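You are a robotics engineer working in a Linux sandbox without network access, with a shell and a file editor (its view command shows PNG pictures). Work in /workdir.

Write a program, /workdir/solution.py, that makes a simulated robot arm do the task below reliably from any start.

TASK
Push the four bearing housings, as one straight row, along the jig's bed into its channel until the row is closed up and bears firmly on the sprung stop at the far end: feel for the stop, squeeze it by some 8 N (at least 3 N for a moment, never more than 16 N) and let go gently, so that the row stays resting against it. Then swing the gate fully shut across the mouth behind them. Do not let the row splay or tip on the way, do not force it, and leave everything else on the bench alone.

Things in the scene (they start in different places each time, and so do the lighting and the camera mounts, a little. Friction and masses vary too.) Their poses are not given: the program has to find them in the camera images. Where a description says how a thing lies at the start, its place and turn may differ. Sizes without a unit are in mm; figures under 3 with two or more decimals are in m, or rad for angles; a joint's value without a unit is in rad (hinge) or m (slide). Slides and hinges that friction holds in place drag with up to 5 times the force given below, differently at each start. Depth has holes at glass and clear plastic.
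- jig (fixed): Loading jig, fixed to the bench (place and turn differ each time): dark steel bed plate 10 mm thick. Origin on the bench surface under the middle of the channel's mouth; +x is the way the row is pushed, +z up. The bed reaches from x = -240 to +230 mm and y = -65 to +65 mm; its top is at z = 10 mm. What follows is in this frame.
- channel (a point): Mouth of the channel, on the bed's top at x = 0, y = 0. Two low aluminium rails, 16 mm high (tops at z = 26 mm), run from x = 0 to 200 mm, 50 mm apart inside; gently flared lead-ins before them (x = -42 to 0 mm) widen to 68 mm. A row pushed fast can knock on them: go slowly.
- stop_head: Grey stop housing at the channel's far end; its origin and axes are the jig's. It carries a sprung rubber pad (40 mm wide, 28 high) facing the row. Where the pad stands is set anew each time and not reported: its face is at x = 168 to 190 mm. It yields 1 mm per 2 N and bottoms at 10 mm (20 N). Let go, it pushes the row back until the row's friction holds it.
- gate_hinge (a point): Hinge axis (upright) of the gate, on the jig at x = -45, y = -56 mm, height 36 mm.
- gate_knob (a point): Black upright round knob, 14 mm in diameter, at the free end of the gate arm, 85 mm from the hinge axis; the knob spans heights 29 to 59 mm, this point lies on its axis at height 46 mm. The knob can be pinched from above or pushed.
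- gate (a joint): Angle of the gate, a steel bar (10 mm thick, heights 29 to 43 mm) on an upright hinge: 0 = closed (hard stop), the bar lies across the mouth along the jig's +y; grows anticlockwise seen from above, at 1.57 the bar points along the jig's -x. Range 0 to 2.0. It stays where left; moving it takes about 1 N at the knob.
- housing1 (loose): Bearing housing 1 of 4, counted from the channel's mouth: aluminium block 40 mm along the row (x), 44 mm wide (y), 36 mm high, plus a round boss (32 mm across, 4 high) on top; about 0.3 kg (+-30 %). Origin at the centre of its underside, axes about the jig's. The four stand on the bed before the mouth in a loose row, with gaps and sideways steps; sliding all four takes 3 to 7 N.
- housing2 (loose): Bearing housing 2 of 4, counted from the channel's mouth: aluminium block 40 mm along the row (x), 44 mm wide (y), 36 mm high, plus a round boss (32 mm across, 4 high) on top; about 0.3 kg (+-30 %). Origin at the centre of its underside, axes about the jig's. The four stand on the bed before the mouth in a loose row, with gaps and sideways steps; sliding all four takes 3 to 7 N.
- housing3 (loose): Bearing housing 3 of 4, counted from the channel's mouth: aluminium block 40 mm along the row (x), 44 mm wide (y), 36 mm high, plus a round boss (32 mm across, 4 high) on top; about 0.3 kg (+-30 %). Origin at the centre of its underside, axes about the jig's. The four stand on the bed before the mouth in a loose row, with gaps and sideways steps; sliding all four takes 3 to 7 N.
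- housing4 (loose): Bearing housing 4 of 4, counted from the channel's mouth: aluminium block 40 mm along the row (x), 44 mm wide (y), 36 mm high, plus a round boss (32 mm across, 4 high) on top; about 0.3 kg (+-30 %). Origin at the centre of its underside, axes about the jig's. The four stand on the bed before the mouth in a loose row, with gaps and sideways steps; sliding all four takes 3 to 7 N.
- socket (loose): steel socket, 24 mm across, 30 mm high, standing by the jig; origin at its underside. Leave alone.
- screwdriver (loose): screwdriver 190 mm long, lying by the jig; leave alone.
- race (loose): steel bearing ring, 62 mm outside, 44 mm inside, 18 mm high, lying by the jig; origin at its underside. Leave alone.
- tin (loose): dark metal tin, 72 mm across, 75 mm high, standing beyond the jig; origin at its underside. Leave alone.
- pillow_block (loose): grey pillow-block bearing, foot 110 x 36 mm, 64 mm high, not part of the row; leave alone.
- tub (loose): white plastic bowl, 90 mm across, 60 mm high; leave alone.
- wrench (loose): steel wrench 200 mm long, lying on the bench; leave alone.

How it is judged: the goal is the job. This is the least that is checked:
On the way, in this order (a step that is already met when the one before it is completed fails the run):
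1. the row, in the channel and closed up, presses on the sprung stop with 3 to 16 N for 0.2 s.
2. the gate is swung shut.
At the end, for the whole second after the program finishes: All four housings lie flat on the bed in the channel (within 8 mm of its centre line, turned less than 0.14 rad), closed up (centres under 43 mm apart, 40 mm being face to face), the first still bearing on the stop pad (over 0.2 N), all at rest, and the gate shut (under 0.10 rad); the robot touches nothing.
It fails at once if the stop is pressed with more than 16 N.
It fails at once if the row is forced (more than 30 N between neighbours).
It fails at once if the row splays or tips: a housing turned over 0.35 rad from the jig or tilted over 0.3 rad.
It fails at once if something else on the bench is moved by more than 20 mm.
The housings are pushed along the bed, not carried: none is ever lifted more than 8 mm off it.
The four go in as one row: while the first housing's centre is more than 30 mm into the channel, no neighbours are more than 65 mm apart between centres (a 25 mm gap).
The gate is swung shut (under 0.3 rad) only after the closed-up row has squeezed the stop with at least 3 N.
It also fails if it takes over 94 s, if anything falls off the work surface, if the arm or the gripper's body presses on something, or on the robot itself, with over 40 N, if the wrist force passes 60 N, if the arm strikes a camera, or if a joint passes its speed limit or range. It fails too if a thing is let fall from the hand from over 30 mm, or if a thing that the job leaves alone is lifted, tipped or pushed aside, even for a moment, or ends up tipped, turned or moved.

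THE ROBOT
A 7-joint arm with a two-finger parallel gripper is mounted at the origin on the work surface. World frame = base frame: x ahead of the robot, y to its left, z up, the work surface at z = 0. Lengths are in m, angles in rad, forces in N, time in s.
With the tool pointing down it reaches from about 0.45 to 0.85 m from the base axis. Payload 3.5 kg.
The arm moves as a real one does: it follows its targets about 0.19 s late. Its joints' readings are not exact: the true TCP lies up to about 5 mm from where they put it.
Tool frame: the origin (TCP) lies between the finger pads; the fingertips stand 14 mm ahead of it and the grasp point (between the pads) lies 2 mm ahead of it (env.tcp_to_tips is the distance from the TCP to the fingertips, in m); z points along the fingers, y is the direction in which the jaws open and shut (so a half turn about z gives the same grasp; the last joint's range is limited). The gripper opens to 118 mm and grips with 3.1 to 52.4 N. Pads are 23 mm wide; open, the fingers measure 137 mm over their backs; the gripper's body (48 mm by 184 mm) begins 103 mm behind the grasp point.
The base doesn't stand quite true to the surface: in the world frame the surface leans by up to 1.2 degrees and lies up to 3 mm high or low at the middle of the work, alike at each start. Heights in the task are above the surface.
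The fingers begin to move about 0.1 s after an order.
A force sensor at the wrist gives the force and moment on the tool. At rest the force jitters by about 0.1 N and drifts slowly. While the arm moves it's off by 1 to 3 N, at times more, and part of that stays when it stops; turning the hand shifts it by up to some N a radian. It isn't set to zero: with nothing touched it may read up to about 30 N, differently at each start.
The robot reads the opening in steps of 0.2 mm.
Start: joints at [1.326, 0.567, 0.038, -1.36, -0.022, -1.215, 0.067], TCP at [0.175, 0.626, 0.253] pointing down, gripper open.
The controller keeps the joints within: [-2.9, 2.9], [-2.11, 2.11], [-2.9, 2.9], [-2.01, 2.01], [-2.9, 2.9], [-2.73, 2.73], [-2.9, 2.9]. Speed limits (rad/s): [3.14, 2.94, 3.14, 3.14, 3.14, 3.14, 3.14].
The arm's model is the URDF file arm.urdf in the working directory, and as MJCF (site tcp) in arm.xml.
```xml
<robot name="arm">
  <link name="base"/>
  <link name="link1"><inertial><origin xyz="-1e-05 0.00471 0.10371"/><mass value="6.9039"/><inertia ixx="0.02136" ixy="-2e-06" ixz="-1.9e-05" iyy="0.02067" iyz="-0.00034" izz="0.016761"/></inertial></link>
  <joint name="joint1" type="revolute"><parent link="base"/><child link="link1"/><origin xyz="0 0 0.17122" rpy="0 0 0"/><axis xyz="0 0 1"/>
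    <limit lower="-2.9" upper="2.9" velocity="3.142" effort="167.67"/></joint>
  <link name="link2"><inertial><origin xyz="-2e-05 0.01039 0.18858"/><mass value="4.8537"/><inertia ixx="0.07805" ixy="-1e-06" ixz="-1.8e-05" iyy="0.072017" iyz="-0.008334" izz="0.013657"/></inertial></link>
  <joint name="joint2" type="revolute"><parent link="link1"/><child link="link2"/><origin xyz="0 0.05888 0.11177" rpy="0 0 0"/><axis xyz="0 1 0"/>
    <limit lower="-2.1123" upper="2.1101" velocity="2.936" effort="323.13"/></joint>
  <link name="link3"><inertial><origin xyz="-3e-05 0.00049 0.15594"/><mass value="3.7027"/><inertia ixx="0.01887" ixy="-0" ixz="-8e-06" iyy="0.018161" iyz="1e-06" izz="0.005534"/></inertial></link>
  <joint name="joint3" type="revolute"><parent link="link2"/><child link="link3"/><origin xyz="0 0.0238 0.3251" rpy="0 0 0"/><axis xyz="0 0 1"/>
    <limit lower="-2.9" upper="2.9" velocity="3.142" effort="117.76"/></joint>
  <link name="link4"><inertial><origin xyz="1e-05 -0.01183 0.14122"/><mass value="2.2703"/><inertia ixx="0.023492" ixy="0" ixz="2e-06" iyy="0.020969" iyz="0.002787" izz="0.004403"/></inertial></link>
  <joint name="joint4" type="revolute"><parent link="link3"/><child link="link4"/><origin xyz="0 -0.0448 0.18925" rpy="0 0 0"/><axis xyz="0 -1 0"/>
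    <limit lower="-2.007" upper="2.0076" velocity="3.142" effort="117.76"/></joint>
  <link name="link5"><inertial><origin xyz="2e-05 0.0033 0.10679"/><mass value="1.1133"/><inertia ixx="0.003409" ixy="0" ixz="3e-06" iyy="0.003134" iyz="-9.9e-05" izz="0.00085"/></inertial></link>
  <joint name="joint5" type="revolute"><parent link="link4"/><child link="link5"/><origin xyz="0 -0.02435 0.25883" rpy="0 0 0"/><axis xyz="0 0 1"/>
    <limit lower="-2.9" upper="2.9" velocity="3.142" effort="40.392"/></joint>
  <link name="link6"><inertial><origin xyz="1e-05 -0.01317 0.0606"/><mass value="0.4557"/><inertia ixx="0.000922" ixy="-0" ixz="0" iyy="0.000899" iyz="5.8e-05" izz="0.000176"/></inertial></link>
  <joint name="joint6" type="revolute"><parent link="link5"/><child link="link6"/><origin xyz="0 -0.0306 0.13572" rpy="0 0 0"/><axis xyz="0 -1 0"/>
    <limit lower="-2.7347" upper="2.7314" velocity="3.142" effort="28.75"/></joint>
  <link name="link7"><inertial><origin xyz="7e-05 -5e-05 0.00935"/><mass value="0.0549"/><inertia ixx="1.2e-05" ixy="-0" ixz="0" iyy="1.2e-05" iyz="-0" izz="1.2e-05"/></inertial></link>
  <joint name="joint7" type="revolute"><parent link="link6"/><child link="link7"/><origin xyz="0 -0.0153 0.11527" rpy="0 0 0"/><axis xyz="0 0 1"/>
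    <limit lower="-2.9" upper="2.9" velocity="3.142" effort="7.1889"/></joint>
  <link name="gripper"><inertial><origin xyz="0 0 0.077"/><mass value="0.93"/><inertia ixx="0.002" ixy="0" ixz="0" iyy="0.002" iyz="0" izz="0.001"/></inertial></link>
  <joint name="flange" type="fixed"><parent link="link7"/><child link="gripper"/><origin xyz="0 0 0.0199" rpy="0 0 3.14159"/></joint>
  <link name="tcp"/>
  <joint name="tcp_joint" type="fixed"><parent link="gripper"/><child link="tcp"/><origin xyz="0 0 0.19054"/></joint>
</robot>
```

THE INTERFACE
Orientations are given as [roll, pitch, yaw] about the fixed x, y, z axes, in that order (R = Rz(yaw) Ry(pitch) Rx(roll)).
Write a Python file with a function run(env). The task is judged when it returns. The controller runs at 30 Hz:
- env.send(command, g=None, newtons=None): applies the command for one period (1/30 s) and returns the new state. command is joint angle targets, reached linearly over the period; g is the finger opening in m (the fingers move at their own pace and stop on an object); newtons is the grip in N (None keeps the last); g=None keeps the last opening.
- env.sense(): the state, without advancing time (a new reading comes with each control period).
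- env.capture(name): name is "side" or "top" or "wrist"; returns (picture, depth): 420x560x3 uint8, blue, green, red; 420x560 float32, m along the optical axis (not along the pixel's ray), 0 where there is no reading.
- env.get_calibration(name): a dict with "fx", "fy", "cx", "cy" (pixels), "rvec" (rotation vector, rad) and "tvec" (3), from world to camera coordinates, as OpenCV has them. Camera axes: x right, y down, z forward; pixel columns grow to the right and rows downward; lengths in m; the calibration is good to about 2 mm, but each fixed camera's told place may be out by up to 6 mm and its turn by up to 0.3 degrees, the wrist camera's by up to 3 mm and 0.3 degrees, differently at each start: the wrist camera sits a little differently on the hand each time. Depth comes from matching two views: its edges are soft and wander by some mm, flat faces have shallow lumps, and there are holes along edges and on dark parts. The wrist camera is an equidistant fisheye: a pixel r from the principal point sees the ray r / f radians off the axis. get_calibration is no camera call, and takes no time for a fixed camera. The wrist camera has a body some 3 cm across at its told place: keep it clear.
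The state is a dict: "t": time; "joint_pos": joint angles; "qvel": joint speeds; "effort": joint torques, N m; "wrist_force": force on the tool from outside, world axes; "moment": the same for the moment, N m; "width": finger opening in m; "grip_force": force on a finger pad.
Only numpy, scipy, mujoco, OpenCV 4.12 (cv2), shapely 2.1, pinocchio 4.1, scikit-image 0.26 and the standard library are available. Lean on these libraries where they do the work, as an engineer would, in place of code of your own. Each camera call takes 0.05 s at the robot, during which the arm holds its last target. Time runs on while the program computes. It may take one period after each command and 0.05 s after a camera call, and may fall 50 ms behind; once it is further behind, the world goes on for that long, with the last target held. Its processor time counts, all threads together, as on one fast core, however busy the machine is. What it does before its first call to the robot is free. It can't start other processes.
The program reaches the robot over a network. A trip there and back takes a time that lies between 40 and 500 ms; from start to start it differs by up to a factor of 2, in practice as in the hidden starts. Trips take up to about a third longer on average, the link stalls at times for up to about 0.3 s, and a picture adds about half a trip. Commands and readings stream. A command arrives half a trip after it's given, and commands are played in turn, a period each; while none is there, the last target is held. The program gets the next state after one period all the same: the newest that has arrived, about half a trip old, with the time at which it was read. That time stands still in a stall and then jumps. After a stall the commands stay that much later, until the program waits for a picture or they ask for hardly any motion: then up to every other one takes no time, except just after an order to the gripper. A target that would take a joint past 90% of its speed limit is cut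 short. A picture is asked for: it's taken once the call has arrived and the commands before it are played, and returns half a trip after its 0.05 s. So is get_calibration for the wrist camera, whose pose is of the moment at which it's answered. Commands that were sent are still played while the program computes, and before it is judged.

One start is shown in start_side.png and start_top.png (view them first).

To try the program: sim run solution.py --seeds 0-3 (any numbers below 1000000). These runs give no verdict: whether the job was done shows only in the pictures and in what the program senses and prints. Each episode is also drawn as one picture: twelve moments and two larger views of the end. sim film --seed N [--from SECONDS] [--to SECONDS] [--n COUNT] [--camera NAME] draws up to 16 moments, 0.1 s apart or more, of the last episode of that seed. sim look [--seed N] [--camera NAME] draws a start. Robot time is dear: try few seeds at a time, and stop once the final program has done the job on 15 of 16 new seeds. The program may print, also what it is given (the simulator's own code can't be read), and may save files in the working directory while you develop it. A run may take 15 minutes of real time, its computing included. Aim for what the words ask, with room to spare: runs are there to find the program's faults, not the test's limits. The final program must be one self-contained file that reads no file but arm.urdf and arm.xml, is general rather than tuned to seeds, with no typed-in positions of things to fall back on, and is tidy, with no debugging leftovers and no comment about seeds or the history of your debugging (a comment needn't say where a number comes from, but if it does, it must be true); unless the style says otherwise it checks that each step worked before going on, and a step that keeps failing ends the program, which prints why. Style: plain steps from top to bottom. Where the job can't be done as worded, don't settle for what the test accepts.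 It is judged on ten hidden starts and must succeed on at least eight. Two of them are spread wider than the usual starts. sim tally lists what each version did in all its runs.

View /workdir/start_side.png

View /workdir/start_top.png

```bash
cd /workdir; ls -la; cat arm.xml; sim --help; sim run --help; nproc
```

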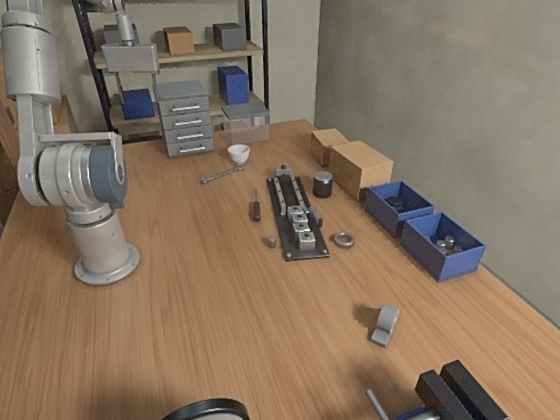

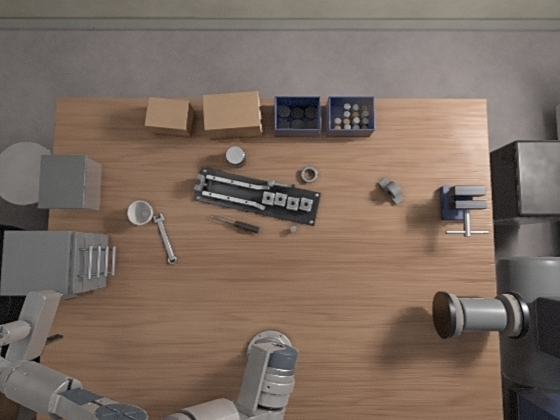

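```text
total 648
drwxr-xr-x  3 agent agent   4096 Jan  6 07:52 .
drwxr-xr-x 23 root  root    4096 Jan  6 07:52 ..
-rw-r--r--  1 agent agent   3471 Jan  1  1970 arm.urdf
-rw-r--r--  1 agent agent   2404 Jan  1  1970 arm.xml
drwxr-xr-x  2 agent agent   4096 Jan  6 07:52 pics
-rw-r--r--  1 agent agent 329389 Jan  1  1970 start_side.png
-rw-r--r--  1 agent agent 309902 Jan  1  1970 start_top.png
<mujoco model="arm">
  <compiler angle="radian" eulerseq="XYZ"/>
  <worldbody>
    <body name="link1" pos="0 0 0.17122" euler="0 0 0">
      <joint name="joint1" axis="0 0 1" range="-2.9 2.9" armature="4.45"/>
      <inertial pos="-1e-05 0.00471 0.10371" mass="6.9039" fullinertia="0.02136 0.02067 0.016761 -2e-06 -1.9e-05 -0.00034"/>
      <body name="link2" pos="0 0.05888 0.11177" euler="0 0 0">
        <joint name="joint2" axis="0 1 0" range="-2.1123 2.1101" armature="11.7"/>
        <inertial pos="-2e-05 0.01039 0.18858" mass="4.8537" fullinertia="0.07805 0.072017 0.013657 -1e-06 -1.8e-05 -0.008334"/>
        <body name="link3" pos="0 0.0238 0.3251" euler="0 0 0">
          <joint name="joint3" axis="0 0 1" range="-2.9 2.9" armature="2.44"/>
          <inertial pos="-3e-05 0.00049 0.15594" mass="3.7027" fullinertia="0.01887 0.018161 0.005534 -0 -8e-06 1e-06"/>
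          <body name="link4" pos="0 -0.0448 0.18925" euler="0 0 0">
            <joint name="joint4" axis="0 -1 0" range="-2.007 2.0076" armature="1.5"/>
            <inertial pos="1e-05 -0.01183 0.14122" mass="2.2703" fullinertia="0.023492 0.020969 0.004403 0 2e-06 0.002787"/>
            <body name="link5" pos="0 -0.02435 0.25883" euler="0 0 0">
              <joint name="joint5" axis="0 0 1" range="-2.9 2.9" armature="0.248"/>
              <inertial pos="2e-05 0.0033 0.10679" mass="1.1133" fullinertia="0.003409 0.003134 0.00085 0 3e-06 -9.9e-05"/>
              <body name="link6" pos="0 -0.0306 0.13572" euler="0 0 0">
                <joint name="joint6" axis="0 -1 0" range="-2.7347 2.7314" armature="0.151"/>
                <inertial pos="1e-05 -0.01317 0.0606" mass="0.4557" fullinertia="0.000922 0.000899 0.000176 -0 0 5.8e-05"/>
                <body name="link7" pos="0 -0.0153 0.11527" euler="0 0 0">
                  <joint name="joint7" axis="0 0 1" range="-2.9 2.9" armature="0.0186"/>
                  <inertial pos="7e-05 -5e-05 0.00935" mass="0.0549" fullinertia="1.2e-05 1.2e-05 1.2e-05 -0 0 -0"/>
                  <body name="gripper" pos="0 0 0.0199" euler="0 0 3.14159">
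                    <inertial pos="0 0 0.077" mass="0.93" diaginertia="0.002 0.002 0.001"/>
                    <site name="tcp" pos="0 0 0.19054"/>
                  </body>
                </body>
              </body>
            </body>
          </body>
        </body>
      </body>
    </body>
  </worldbody>
</mujoco>usage: sim [-h] {run,look,film,tally} ...

positional arguments:
  {run,look,film,tally}

options:
  -h, --help            show this help message and exit
usage: sim run [-h] [--seeds SEEDS] [--film] program

positional arguments:
  program

options:
  -h, --help     show this help message and exit
  --seeds SEEDS
  --film
4
```

```bash
cd /workdir; sim look --help; sim film --help; for s in 1 2 3 4 5 6; do sim look --seed $s --camera top; done; sim look --seed 1 --camera wrist; ls pics; python3 -c "import cv2,scipy,matplotlib;print(1)"
```

```text
usage: sim look [-h] [--seed SEED] [--camera CAMERA]

options:
  -h, --help       show this help message and exit
  --seed SEED
  --camera CAMERA
usage: sim film [-h] [--seed SEED] [--from START] [--to STOP] [--n N]
                [--camera CAMERA]

options:
  -h, --help       show this help message and exit
  --seed SEED
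  --from START
  --to STOP
  --n N
  --camera CAMERA
picture: /workdir/pics/look_1.png
picture: /workdir/pics/look_2.png
picture: /workdir/pics/look_3.png
picture: /workdir/pics/look_4.png
picture: /workdir/pics/look_5.png
picture: /workdir/pics/look_6.png
picture: /workdir/pics/look_7.png
look_1.png
look_2.png
look_3.png
look_4.png
look_5.png
look_6.png
look_7.png
Traceback (most recent call last):
  File "<string>", line 1, in <module>
    import cv2,scipy,matplotlib;print(1)
    ^^^^^^^^^^^^^^^^^^^^^^^^^^^
ModuleNotFoundError: No module named 'matplotlib'
```

```bash
cd /workdir; python3 -c "
import cv2,numpy as np
ims=[cv2.imread(f'pics/look_{i}.png') for i in range(1,7)]
print(ims[0].shape)
cv2.imwrite('m.png',np.vstack([np.hstack(ims[:3]),np.hstack(ims[3:])]))"
```

View /workdir/m.png

View /workdir/pics/look_7.png

```text
(420, 560, 3)
```

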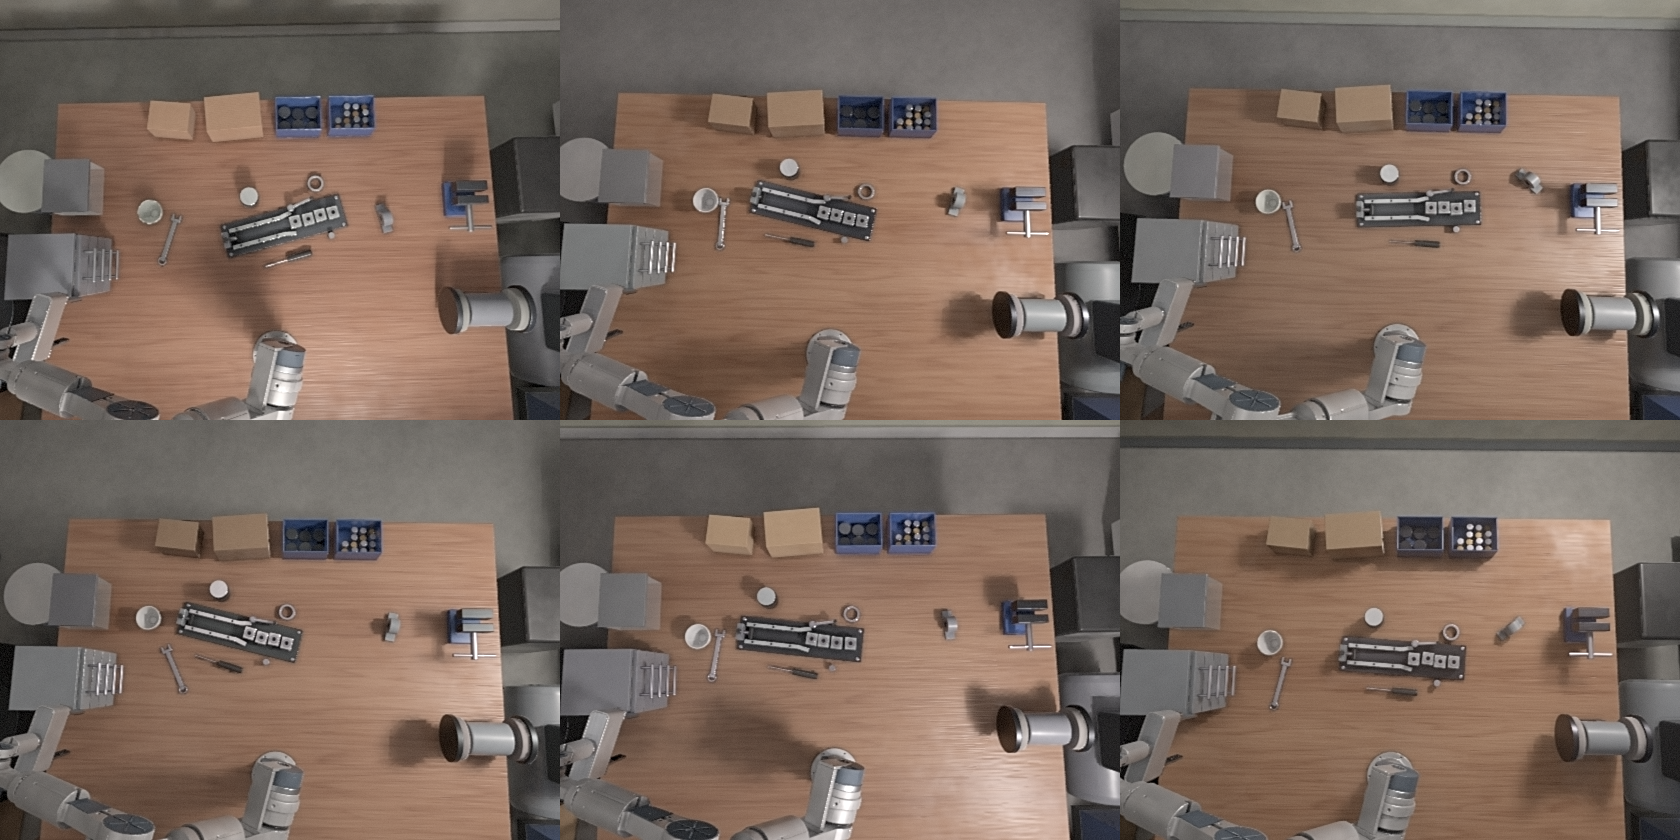

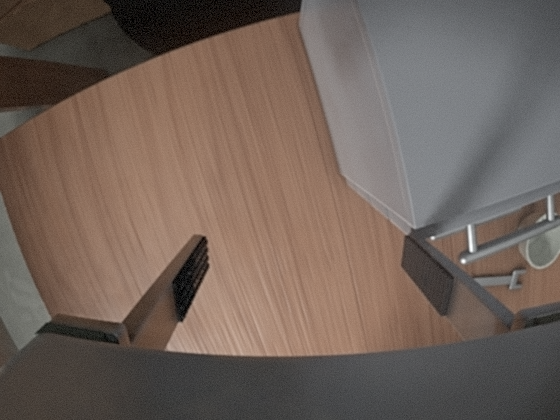

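```bash
cd /workdir; mkdir -p d; cat > probe0.py <<'E'
import numpy as np, pickle, time
def run(env):
    s=env.sense(); print(s, env.tcp_to_tips, [a for a in dir(env) if not a.startswith('_')])
    out={'s':s}
    for n in ['top','side','wrist']:
        im,d=env.capture(n); c=env.get_calibration(n); out[n]=(im,d,c); print(n,c,env.sense()['t'])
    pickle.dump(out,open('d/p0.pkl','wb'))
E
sim run probe0.py --seeds 1; ls d pics
```

```text
seed 1: ran (1.77 s)
  peaks (forces smoothed over 0.04 s; joint_speed as a share of its limit): {'wrist_N': 4.82, 'joint_speed': 0.0}
  printed:
    {'t': 0.0, 'joint_pos': array([ 1.32582335,  0.56700433,  0.03854449, -1.36023769, -0.02224445,
           -1.21525113,  0.06695661]), 'qvel': array([-5.61387085e-04, -1.21260556e-04,  8.21095695e-04,  3.12330994e-04,
            1.34712601e-04,  6.80744143e-05,  5.29088575e-04]), 'effort': array([ 1.05815207e-01, -4.52056425e+01, -1.55002489e+00,  1.18612777e+01,
           -5.42982821e-01, -8.94087294e-03,  2.12662291e-02]), 'wrist_force': array([ 1.24987841, -7.91143036, -3.59601712]), 'moment': array([-0.08815586,  0.02069377, -0.08658535]), 'grip_force': 8.864743566086872, 'width': 0.117872} 0.014 ['PlanningError', 'capture', 'get_calibration', 'send', 'sense', 'tcp_to_tips']
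    top {'fx': 388.6683225292534, 'fy': 388.6683225292534, 'cx': 278.8274953201094, 'cy': 210.63497502566483, 'rvec': array([ 2.1388647 , -2.18182354,  0.14676964]), 'tvec': array([-0.00208131,  0.51913031,  1.42562232])} 0.1167
    side {'fx': 372.51673793336704, 'fy': 372.51673793336704, 'cx': 276.2786520490182, 'cy': 215.13542330019075, 'rvec': array([ 2.13737382, -0.39943258,  0.18882007]), 'tvec': array([-0.49151126,  0.15152339,  1.04261633])} 0.25
    wrist {'fx': 333.08625057535414, 'fy': 333.08625057535414, 'cx': 281.29304602826176, 'cy': 206.09352189026356, 'rvec': array([-2.8770234 ,  0.39435067,  0.04513705]), 'tvec': array([0.01478901, 0.60033522, 0.58129769])} 0.45
1 run
d:
p0.pkl

pics:
look_1.png
look_2.png
look_3.png
look_4.png
look_5.png
look_6.png
look_7.png
```

```bash
cd /workdir; cat > a0.py <<'E'
import numpy as np,pickle,cv2,mujoco
np.set_printoptions(precision=4,suppress=True)
o=pickle.load(open('d/p0.pkl','rb'))
m=mujoco.MjModel.from_xml_path('arm.xml');d=mujoco.MjData(m)
d.qpos[:]=o['s']['joint_pos'];mujoco.mj_kinematics(m,d)
p=d.site_xpos[0];R=d.site_xmat[0].reshape(3,3);print(p,R)
for n in ['top','side','wrist']:
    c=o[n][2];Rc=cv2.Rodrigues(c['rvec'])[0];pc=-Rc.T@c['tvec'];print(n,pc,Rc.T)
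print('cam in tool',R.T@(pc-p),R.T@Rc.T)
im,dp,c=o['top'];Rc=cv2.Rodrigues(c['rvec'])[0]
v,u=np.mgrid[:420,:560]
P=(np.dstack([(u-c['cx'])/c['fx']*dp,(v-c['cy'])/c['fy']*dp,dp])-c['tvec'])@Rc
z=P[...,2]
h=cv2.applyColorMap(np.clip((z+.02)/.1*255,0,255).astype(np.uint8),cv2.COLORMAP_TURBO);h[dp==0]=0
h2=cv2.applyColorMap(np.clip((z+.02)/.5*255,0,255).astype(np.uint8),cv2.COLORMAP_TURBO);h2[dp==0]=0
f=lambda a:cv2.resize(a[150:290,190:376],(560,420),interpolation=cv2.INTER_NEAREST)
dw=o['wrist'][1];hw=cv2.applyColorMap(np.clip(dw/.5*255,0,255).astype(np.uint8),cv2.COLORMAP_TURBO);hw[dw==0]=0
cv2.imwrite('m.png',np.vstack([np.hstack([f(im),f(h)]),np.hstack([h2,hw])]))
print(P[260,50],P[180,70],P[310,470],P[310,510],P[110,230])
E
python3 a0.py
```

View /workdir/m.png

```text
[0.1745 0.6261 0.2522] [[ 0.2683  0.9633  0.    ]
 [ 0.9633 -0.2683 -0.0005]
 [-0.0005  0.0002 -1.    ]]
top [0.3353 0.003  1.4797] [[-0.0204 -0.9918  0.1259]
 [-0.9998  0.0192 -0.0105]
 [ 0.008  -0.1261 -0.992 ]]
side [ 0.1966 -0.9043  0.7037] [[ 0.9355 -0.2113  0.2832]
 [-0.353  -0.5216  0.7768]
 [-0.0164 -0.8266 -0.5625]]
wrist [0.179  0.6986 0.4224] [[ 0.9632 -0.2616 -0.0623]
 [-0.2689 -0.9356 -0.2287]
 [ 0.0016  0.2371 -0.9715]]
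cam in tool [ 0.071  -0.0151 -0.1702] [[-0.0006 -0.9716 -0.2366]
 [ 1.     -0.0009  0.0012]
 [-0.0014 -0.2366  0.9716]]
[0.3498 0.7033 0.2579] [0.629  0.7202 0.1325] [ 0.1582 -0.637   0.1668] [ 0.155  -0.7715  0.1644] [0.8775 0.1579 0.1283]
```

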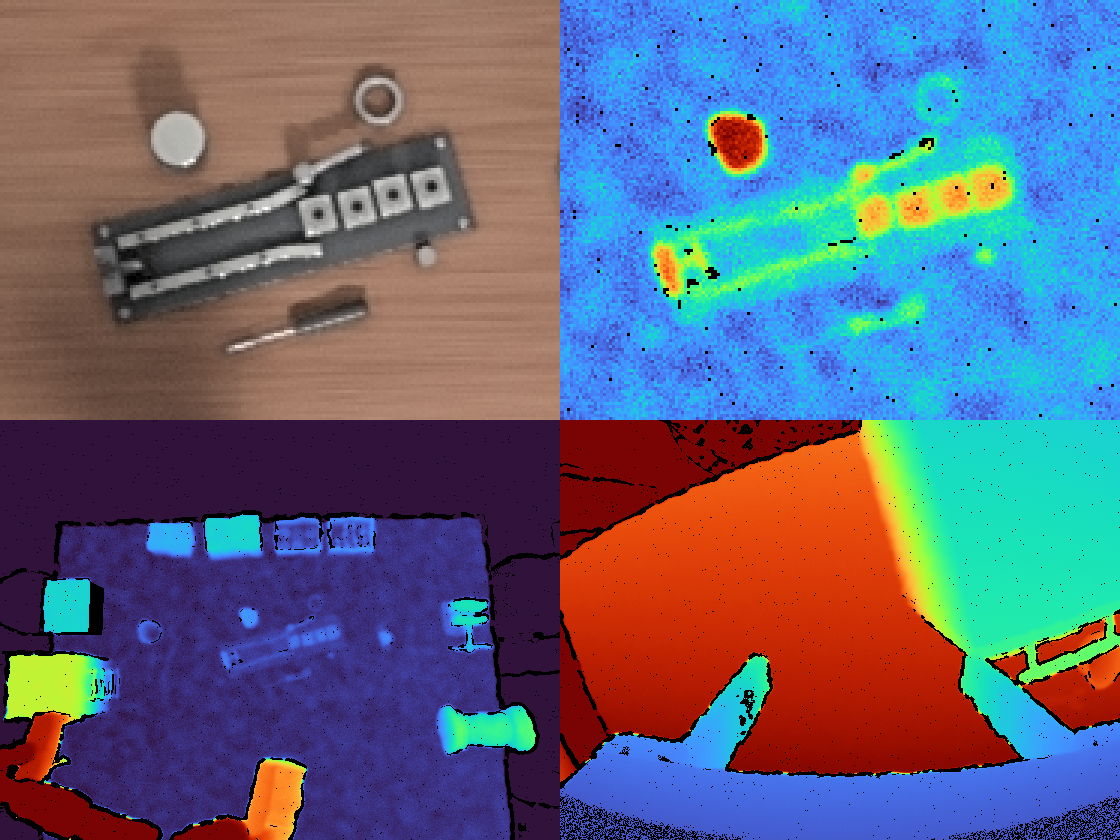

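```bash
cd /workdir; cat > a1.py <<'E'
import numpy as np,mujoco,pickle,cv2
from scipy.optimize import least_squares
from scipy.spatial.transform import Rotation as Ro
np.set_printoptions(precision=3,suppress=True)
m=mujoco.MjModel.from_xml_path('arm.xml');d=mujoco.MjData(m)
lim=np.array([2.9,2.11,2.9,2.01,2.9,2.73,2.9])-.03
def fk(q):
    d.qpos[:]=q;mujoco.mj_kinematics(m,d);return d.site_xpos[0].copy(),d.site_xmat[0].reshape(3,3).copy()
for z in [.03,.1,.15]:
  for x in [.52,.5,.48,.46,.44,.42]:
   for q3 in [0,-.5,.5]:
    Rt=Ro.from_euler('xyz',[np.pi,0,1.57]).as_matrix()
    def f(q):
        p,R=fk(q);return np.r_[p-[x,0,z],.3*Ro.from_matrix(R@Rt.T).as_rotvec(),(q[2]-q3)*1e-3]
    r=least_squares(f,[0,.5,q3,-1.7,0,-1,-1.5],bounds=(-lim,lim));print(z,x,q3,r.x,np.linalg.norm(r.fun[:6]).round(4))
o=pickle.load(open('d/p0.pkl','rb'))
im,dp,c=o['top'];Rc=cv2.Rodrigues(c['rvec'])[0]
v,u=np.mgrid[:420,:560]
P=(np.dstack([(u-c['cx'])/c['fx']*dp,(v-c['cy'])/c['fy']*dp,dp])-c['tvec'])@Rc
print(P[226,283],P[212,333],P[240,228])
E
python3 a1.py
```

```text
0.03 0.52 0 [ 0.062  0.652 -0.    -1.938  0.    -0.552 -1.508] 0.0
0.03 0.52 -0.5 [ 0.38   0.809 -0.5   -1.801  0.583 -0.683 -2.023] 0.0
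0.03 0.52 0.5 [-0.042  0.628  0.144 -1.98  -0.163 -0.544 -1.355] 0.0
0.03 0.5 0 [ 0.095  0.64  -0.042 -1.98   0.05  -0.523 -1.552] 0.0
0.03 0.5 -0.5 [ 0.389  0.788 -0.5   -1.854  0.594 -0.652 -2.042] 0.0
0.03 0.5 0.5 [ 0.094  0.639 -0.04  -1.98   0.048 -0.523 -1.551] 0.0
0.03 0.48 0 [ 0.223  0.665 -0.221 -1.98   0.274 -0.525 -1.76 ] 0.0
0.03 0.48 -0.5 [ 0.397  0.767 -0.5   -1.906  0.607 -0.623 -2.062] 0.0
0.03 0.48 0.5 [ 0.223  0.665 -0.221 -1.98   0.273 -0.525 -1.759] 0.0
0.03 0.46 0 [ 0.35   0.71  -0.41  -1.98   0.515 -0.555 -1.986] 0.0
0.03 0.46 -0.5 [ 0.405  0.747 -0.5   -1.958  0.622 -0.593 -2.083] 0.0
0.03 0.46 0.5 [ 0.35   0.709 -0.409 -1.98   0.514 -0.554 -1.986] 0.0
0.03 0.44 0 [ 0.483  0.789 -0.627 -1.98   0.783 -0.631 -2.236] 0.0
0.03 0.44 -0.5 [ 0.484  0.789 -0.628 -1.98   0.784 -0.632 -2.237] 0.0
0.03 0.44 0.5 [ 0.483  0.789 -0.627 -1.98   0.783 -0.631 -2.236] 0.0
0.03 0.42 0 [ 0.633  0.964 -0.935 -1.98   1.109 -0.831 -2.53 ] 0.0
0.03 0.42 -0.5 [ 0.633  0.965 -0.935 -1.98   1.11  -0.831 -2.53 ] 0.0
0.03 0.42 0.5 [ 0.633  0.964 -0.934 -1.98   1.109 -0.83  -2.529] 0.0
0.1 0.52 0 [ 0.063  0.535 -0.    -1.898  0.    -0.708 -1.508] 0.0
0.1 0.52 -0.5 [ 0.39   0.684 -0.5   -1.777  0.439 -0.793 -1.899] 0.0
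0.1 0.52 0.5 [-0.182  0.492  0.331 -1.98  -0.239 -0.707 -1.275] 0.0
0.1 0.5 0 [ 0.065  0.509 -0.    -1.952  0.    -0.681 -1.505] 0.0
0.1 0.5 -0.5 [ 0.4    0.658 -0.5   -1.83   0.437 -0.765 -1.903] 0.0
0.1 0.5 0.5 [-0.019  0.489  0.113 -1.98  -0.085 -0.677 -1.423] 0.0
0.1 0.48 0 [ 0.14   0.503 -0.098 -1.98   0.077 -0.662 -1.576] 0.0
0.1 0.48 -0.5 [ 0.411  0.631 -0.5   -1.883  0.434 -0.737 -1.906] 0.0
0.1 0.48 0.5 [ 0.143  0.504 -0.102 -1.979  0.08  -0.663 -1.58 ] 0.0
0.1 0.46 0 [ 0.295  0.534 -0.308 -1.98   0.253 -0.664 -1.742] 0.0
0.1 0.46 -0.5 [ 0.421  0.604 -0.5   -1.935  0.431 -0.709 -1.907] 0.0
0.1 0.46 0.5 [ 0.295  0.534 -0.308 -1.98   0.253 -0.664 -1.743] 0.0
0.1 0.44 0 [ 0.451  0.591 -0.531 -1.979  0.458 -0.691 -1.936] 0.0
0.1 0.44 -0.5 [ 0.448  0.589 -0.527 -1.98   0.454 -0.69  -1.932] 0.0
0.1 0.44 0.5 [ 0.45   0.59  -0.529 -1.979  0.456 -0.691 -1.934] 0.0
0.1 0.42 0 [ 0.598  0.686 -0.772 -1.98   0.696 -0.761 -2.162] 0.0
0.1 0.42 -0.5 [ 0.6    0.688 -0.775 -1.979  0.699 -0.762 -2.165] 0.0
0.1 0.42 0.5 [ 0.598  0.686 -0.772 -1.98   0.696 -0.761 -2.162] 0.0
0.15 0.52 0 [ 0.062  0.462 -0.    -1.855  0.    -0.825 -1.508] 0.0
0.15 0.52 -0.5 [ 0.396  0.605 -0.5   -1.742  0.359 -0.887 -1.829] 0.0
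0.15 0.52 0.5 [-0.312  0.408  0.5   -1.967 -0.261 -0.83  -1.239] 0.0
0.15 0.5 0 [ 0.065  0.432 -0.    -1.908  0.    -0.802 -1.505] 0.0
0.15 0.5 -0.5 [ 0.408  0.574 -0.5   -1.796  0.35  -0.861 -1.826] 0.0
0.15 0.5 0.5 [-0.181  0.388  0.322 -1.98  -0.168 -0.799 -1.333] 0.0
0.15 0.48 0 [ 0.068  0.403 -0.001 -1.959  0.    -0.78  -1.503] 0.0
0.15 0.48 -0.5 [ 0.42   0.543 -0.5   -1.848  0.341 -0.835 -1.821] 0.0
0.15 0.48 0.5 [-0.003  0.387  0.092 -1.98  -0.049 -0.777 -1.453] 0.0
0.15 0.46 0 [ 0.175  0.401 -0.137 -1.979  0.077 -0.766 -1.576] 0.0
0.15 0.46 -0.5 [ 0.433  0.513 -0.5   -1.9    0.33  -0.811 -1.814] 0.0
0.15 0.46 0.5 [ 0.173  0.401 -0.134 -1.98   0.075 -0.766 -1.574] 0.0
0.15 0.44 0 [ 0.354  0.435 -0.369 -1.979  0.221 -0.766 -1.713] 0.0
0.15 0.44 -0.5 [ 0.445  0.481 -0.499 -1.951  0.318 -0.787 -1.804] 0.0
0.15 0.44 0.5 [ 0.35   0.433 -0.363 -1.98   0.217 -0.766 -1.709] 0.0
0.15 0.42 0 [ 0.525  0.492 -0.603 -1.98   0.389 -0.785 -1.872] 0.0
0.15 0.42 -0.5 [ 0.526  0.492 -0.603 -1.98   0.389 -0.785 -1.873] 0.0
0.15 0.42 0.5 [ 0.524  0.491 -0.601 -1.98   0.387 -0.785 -1.871] 0.0
[ 0.463 -0.027  0.009] [0.335 0.003 1.48 ] [0.412 0.177 0.047]
```

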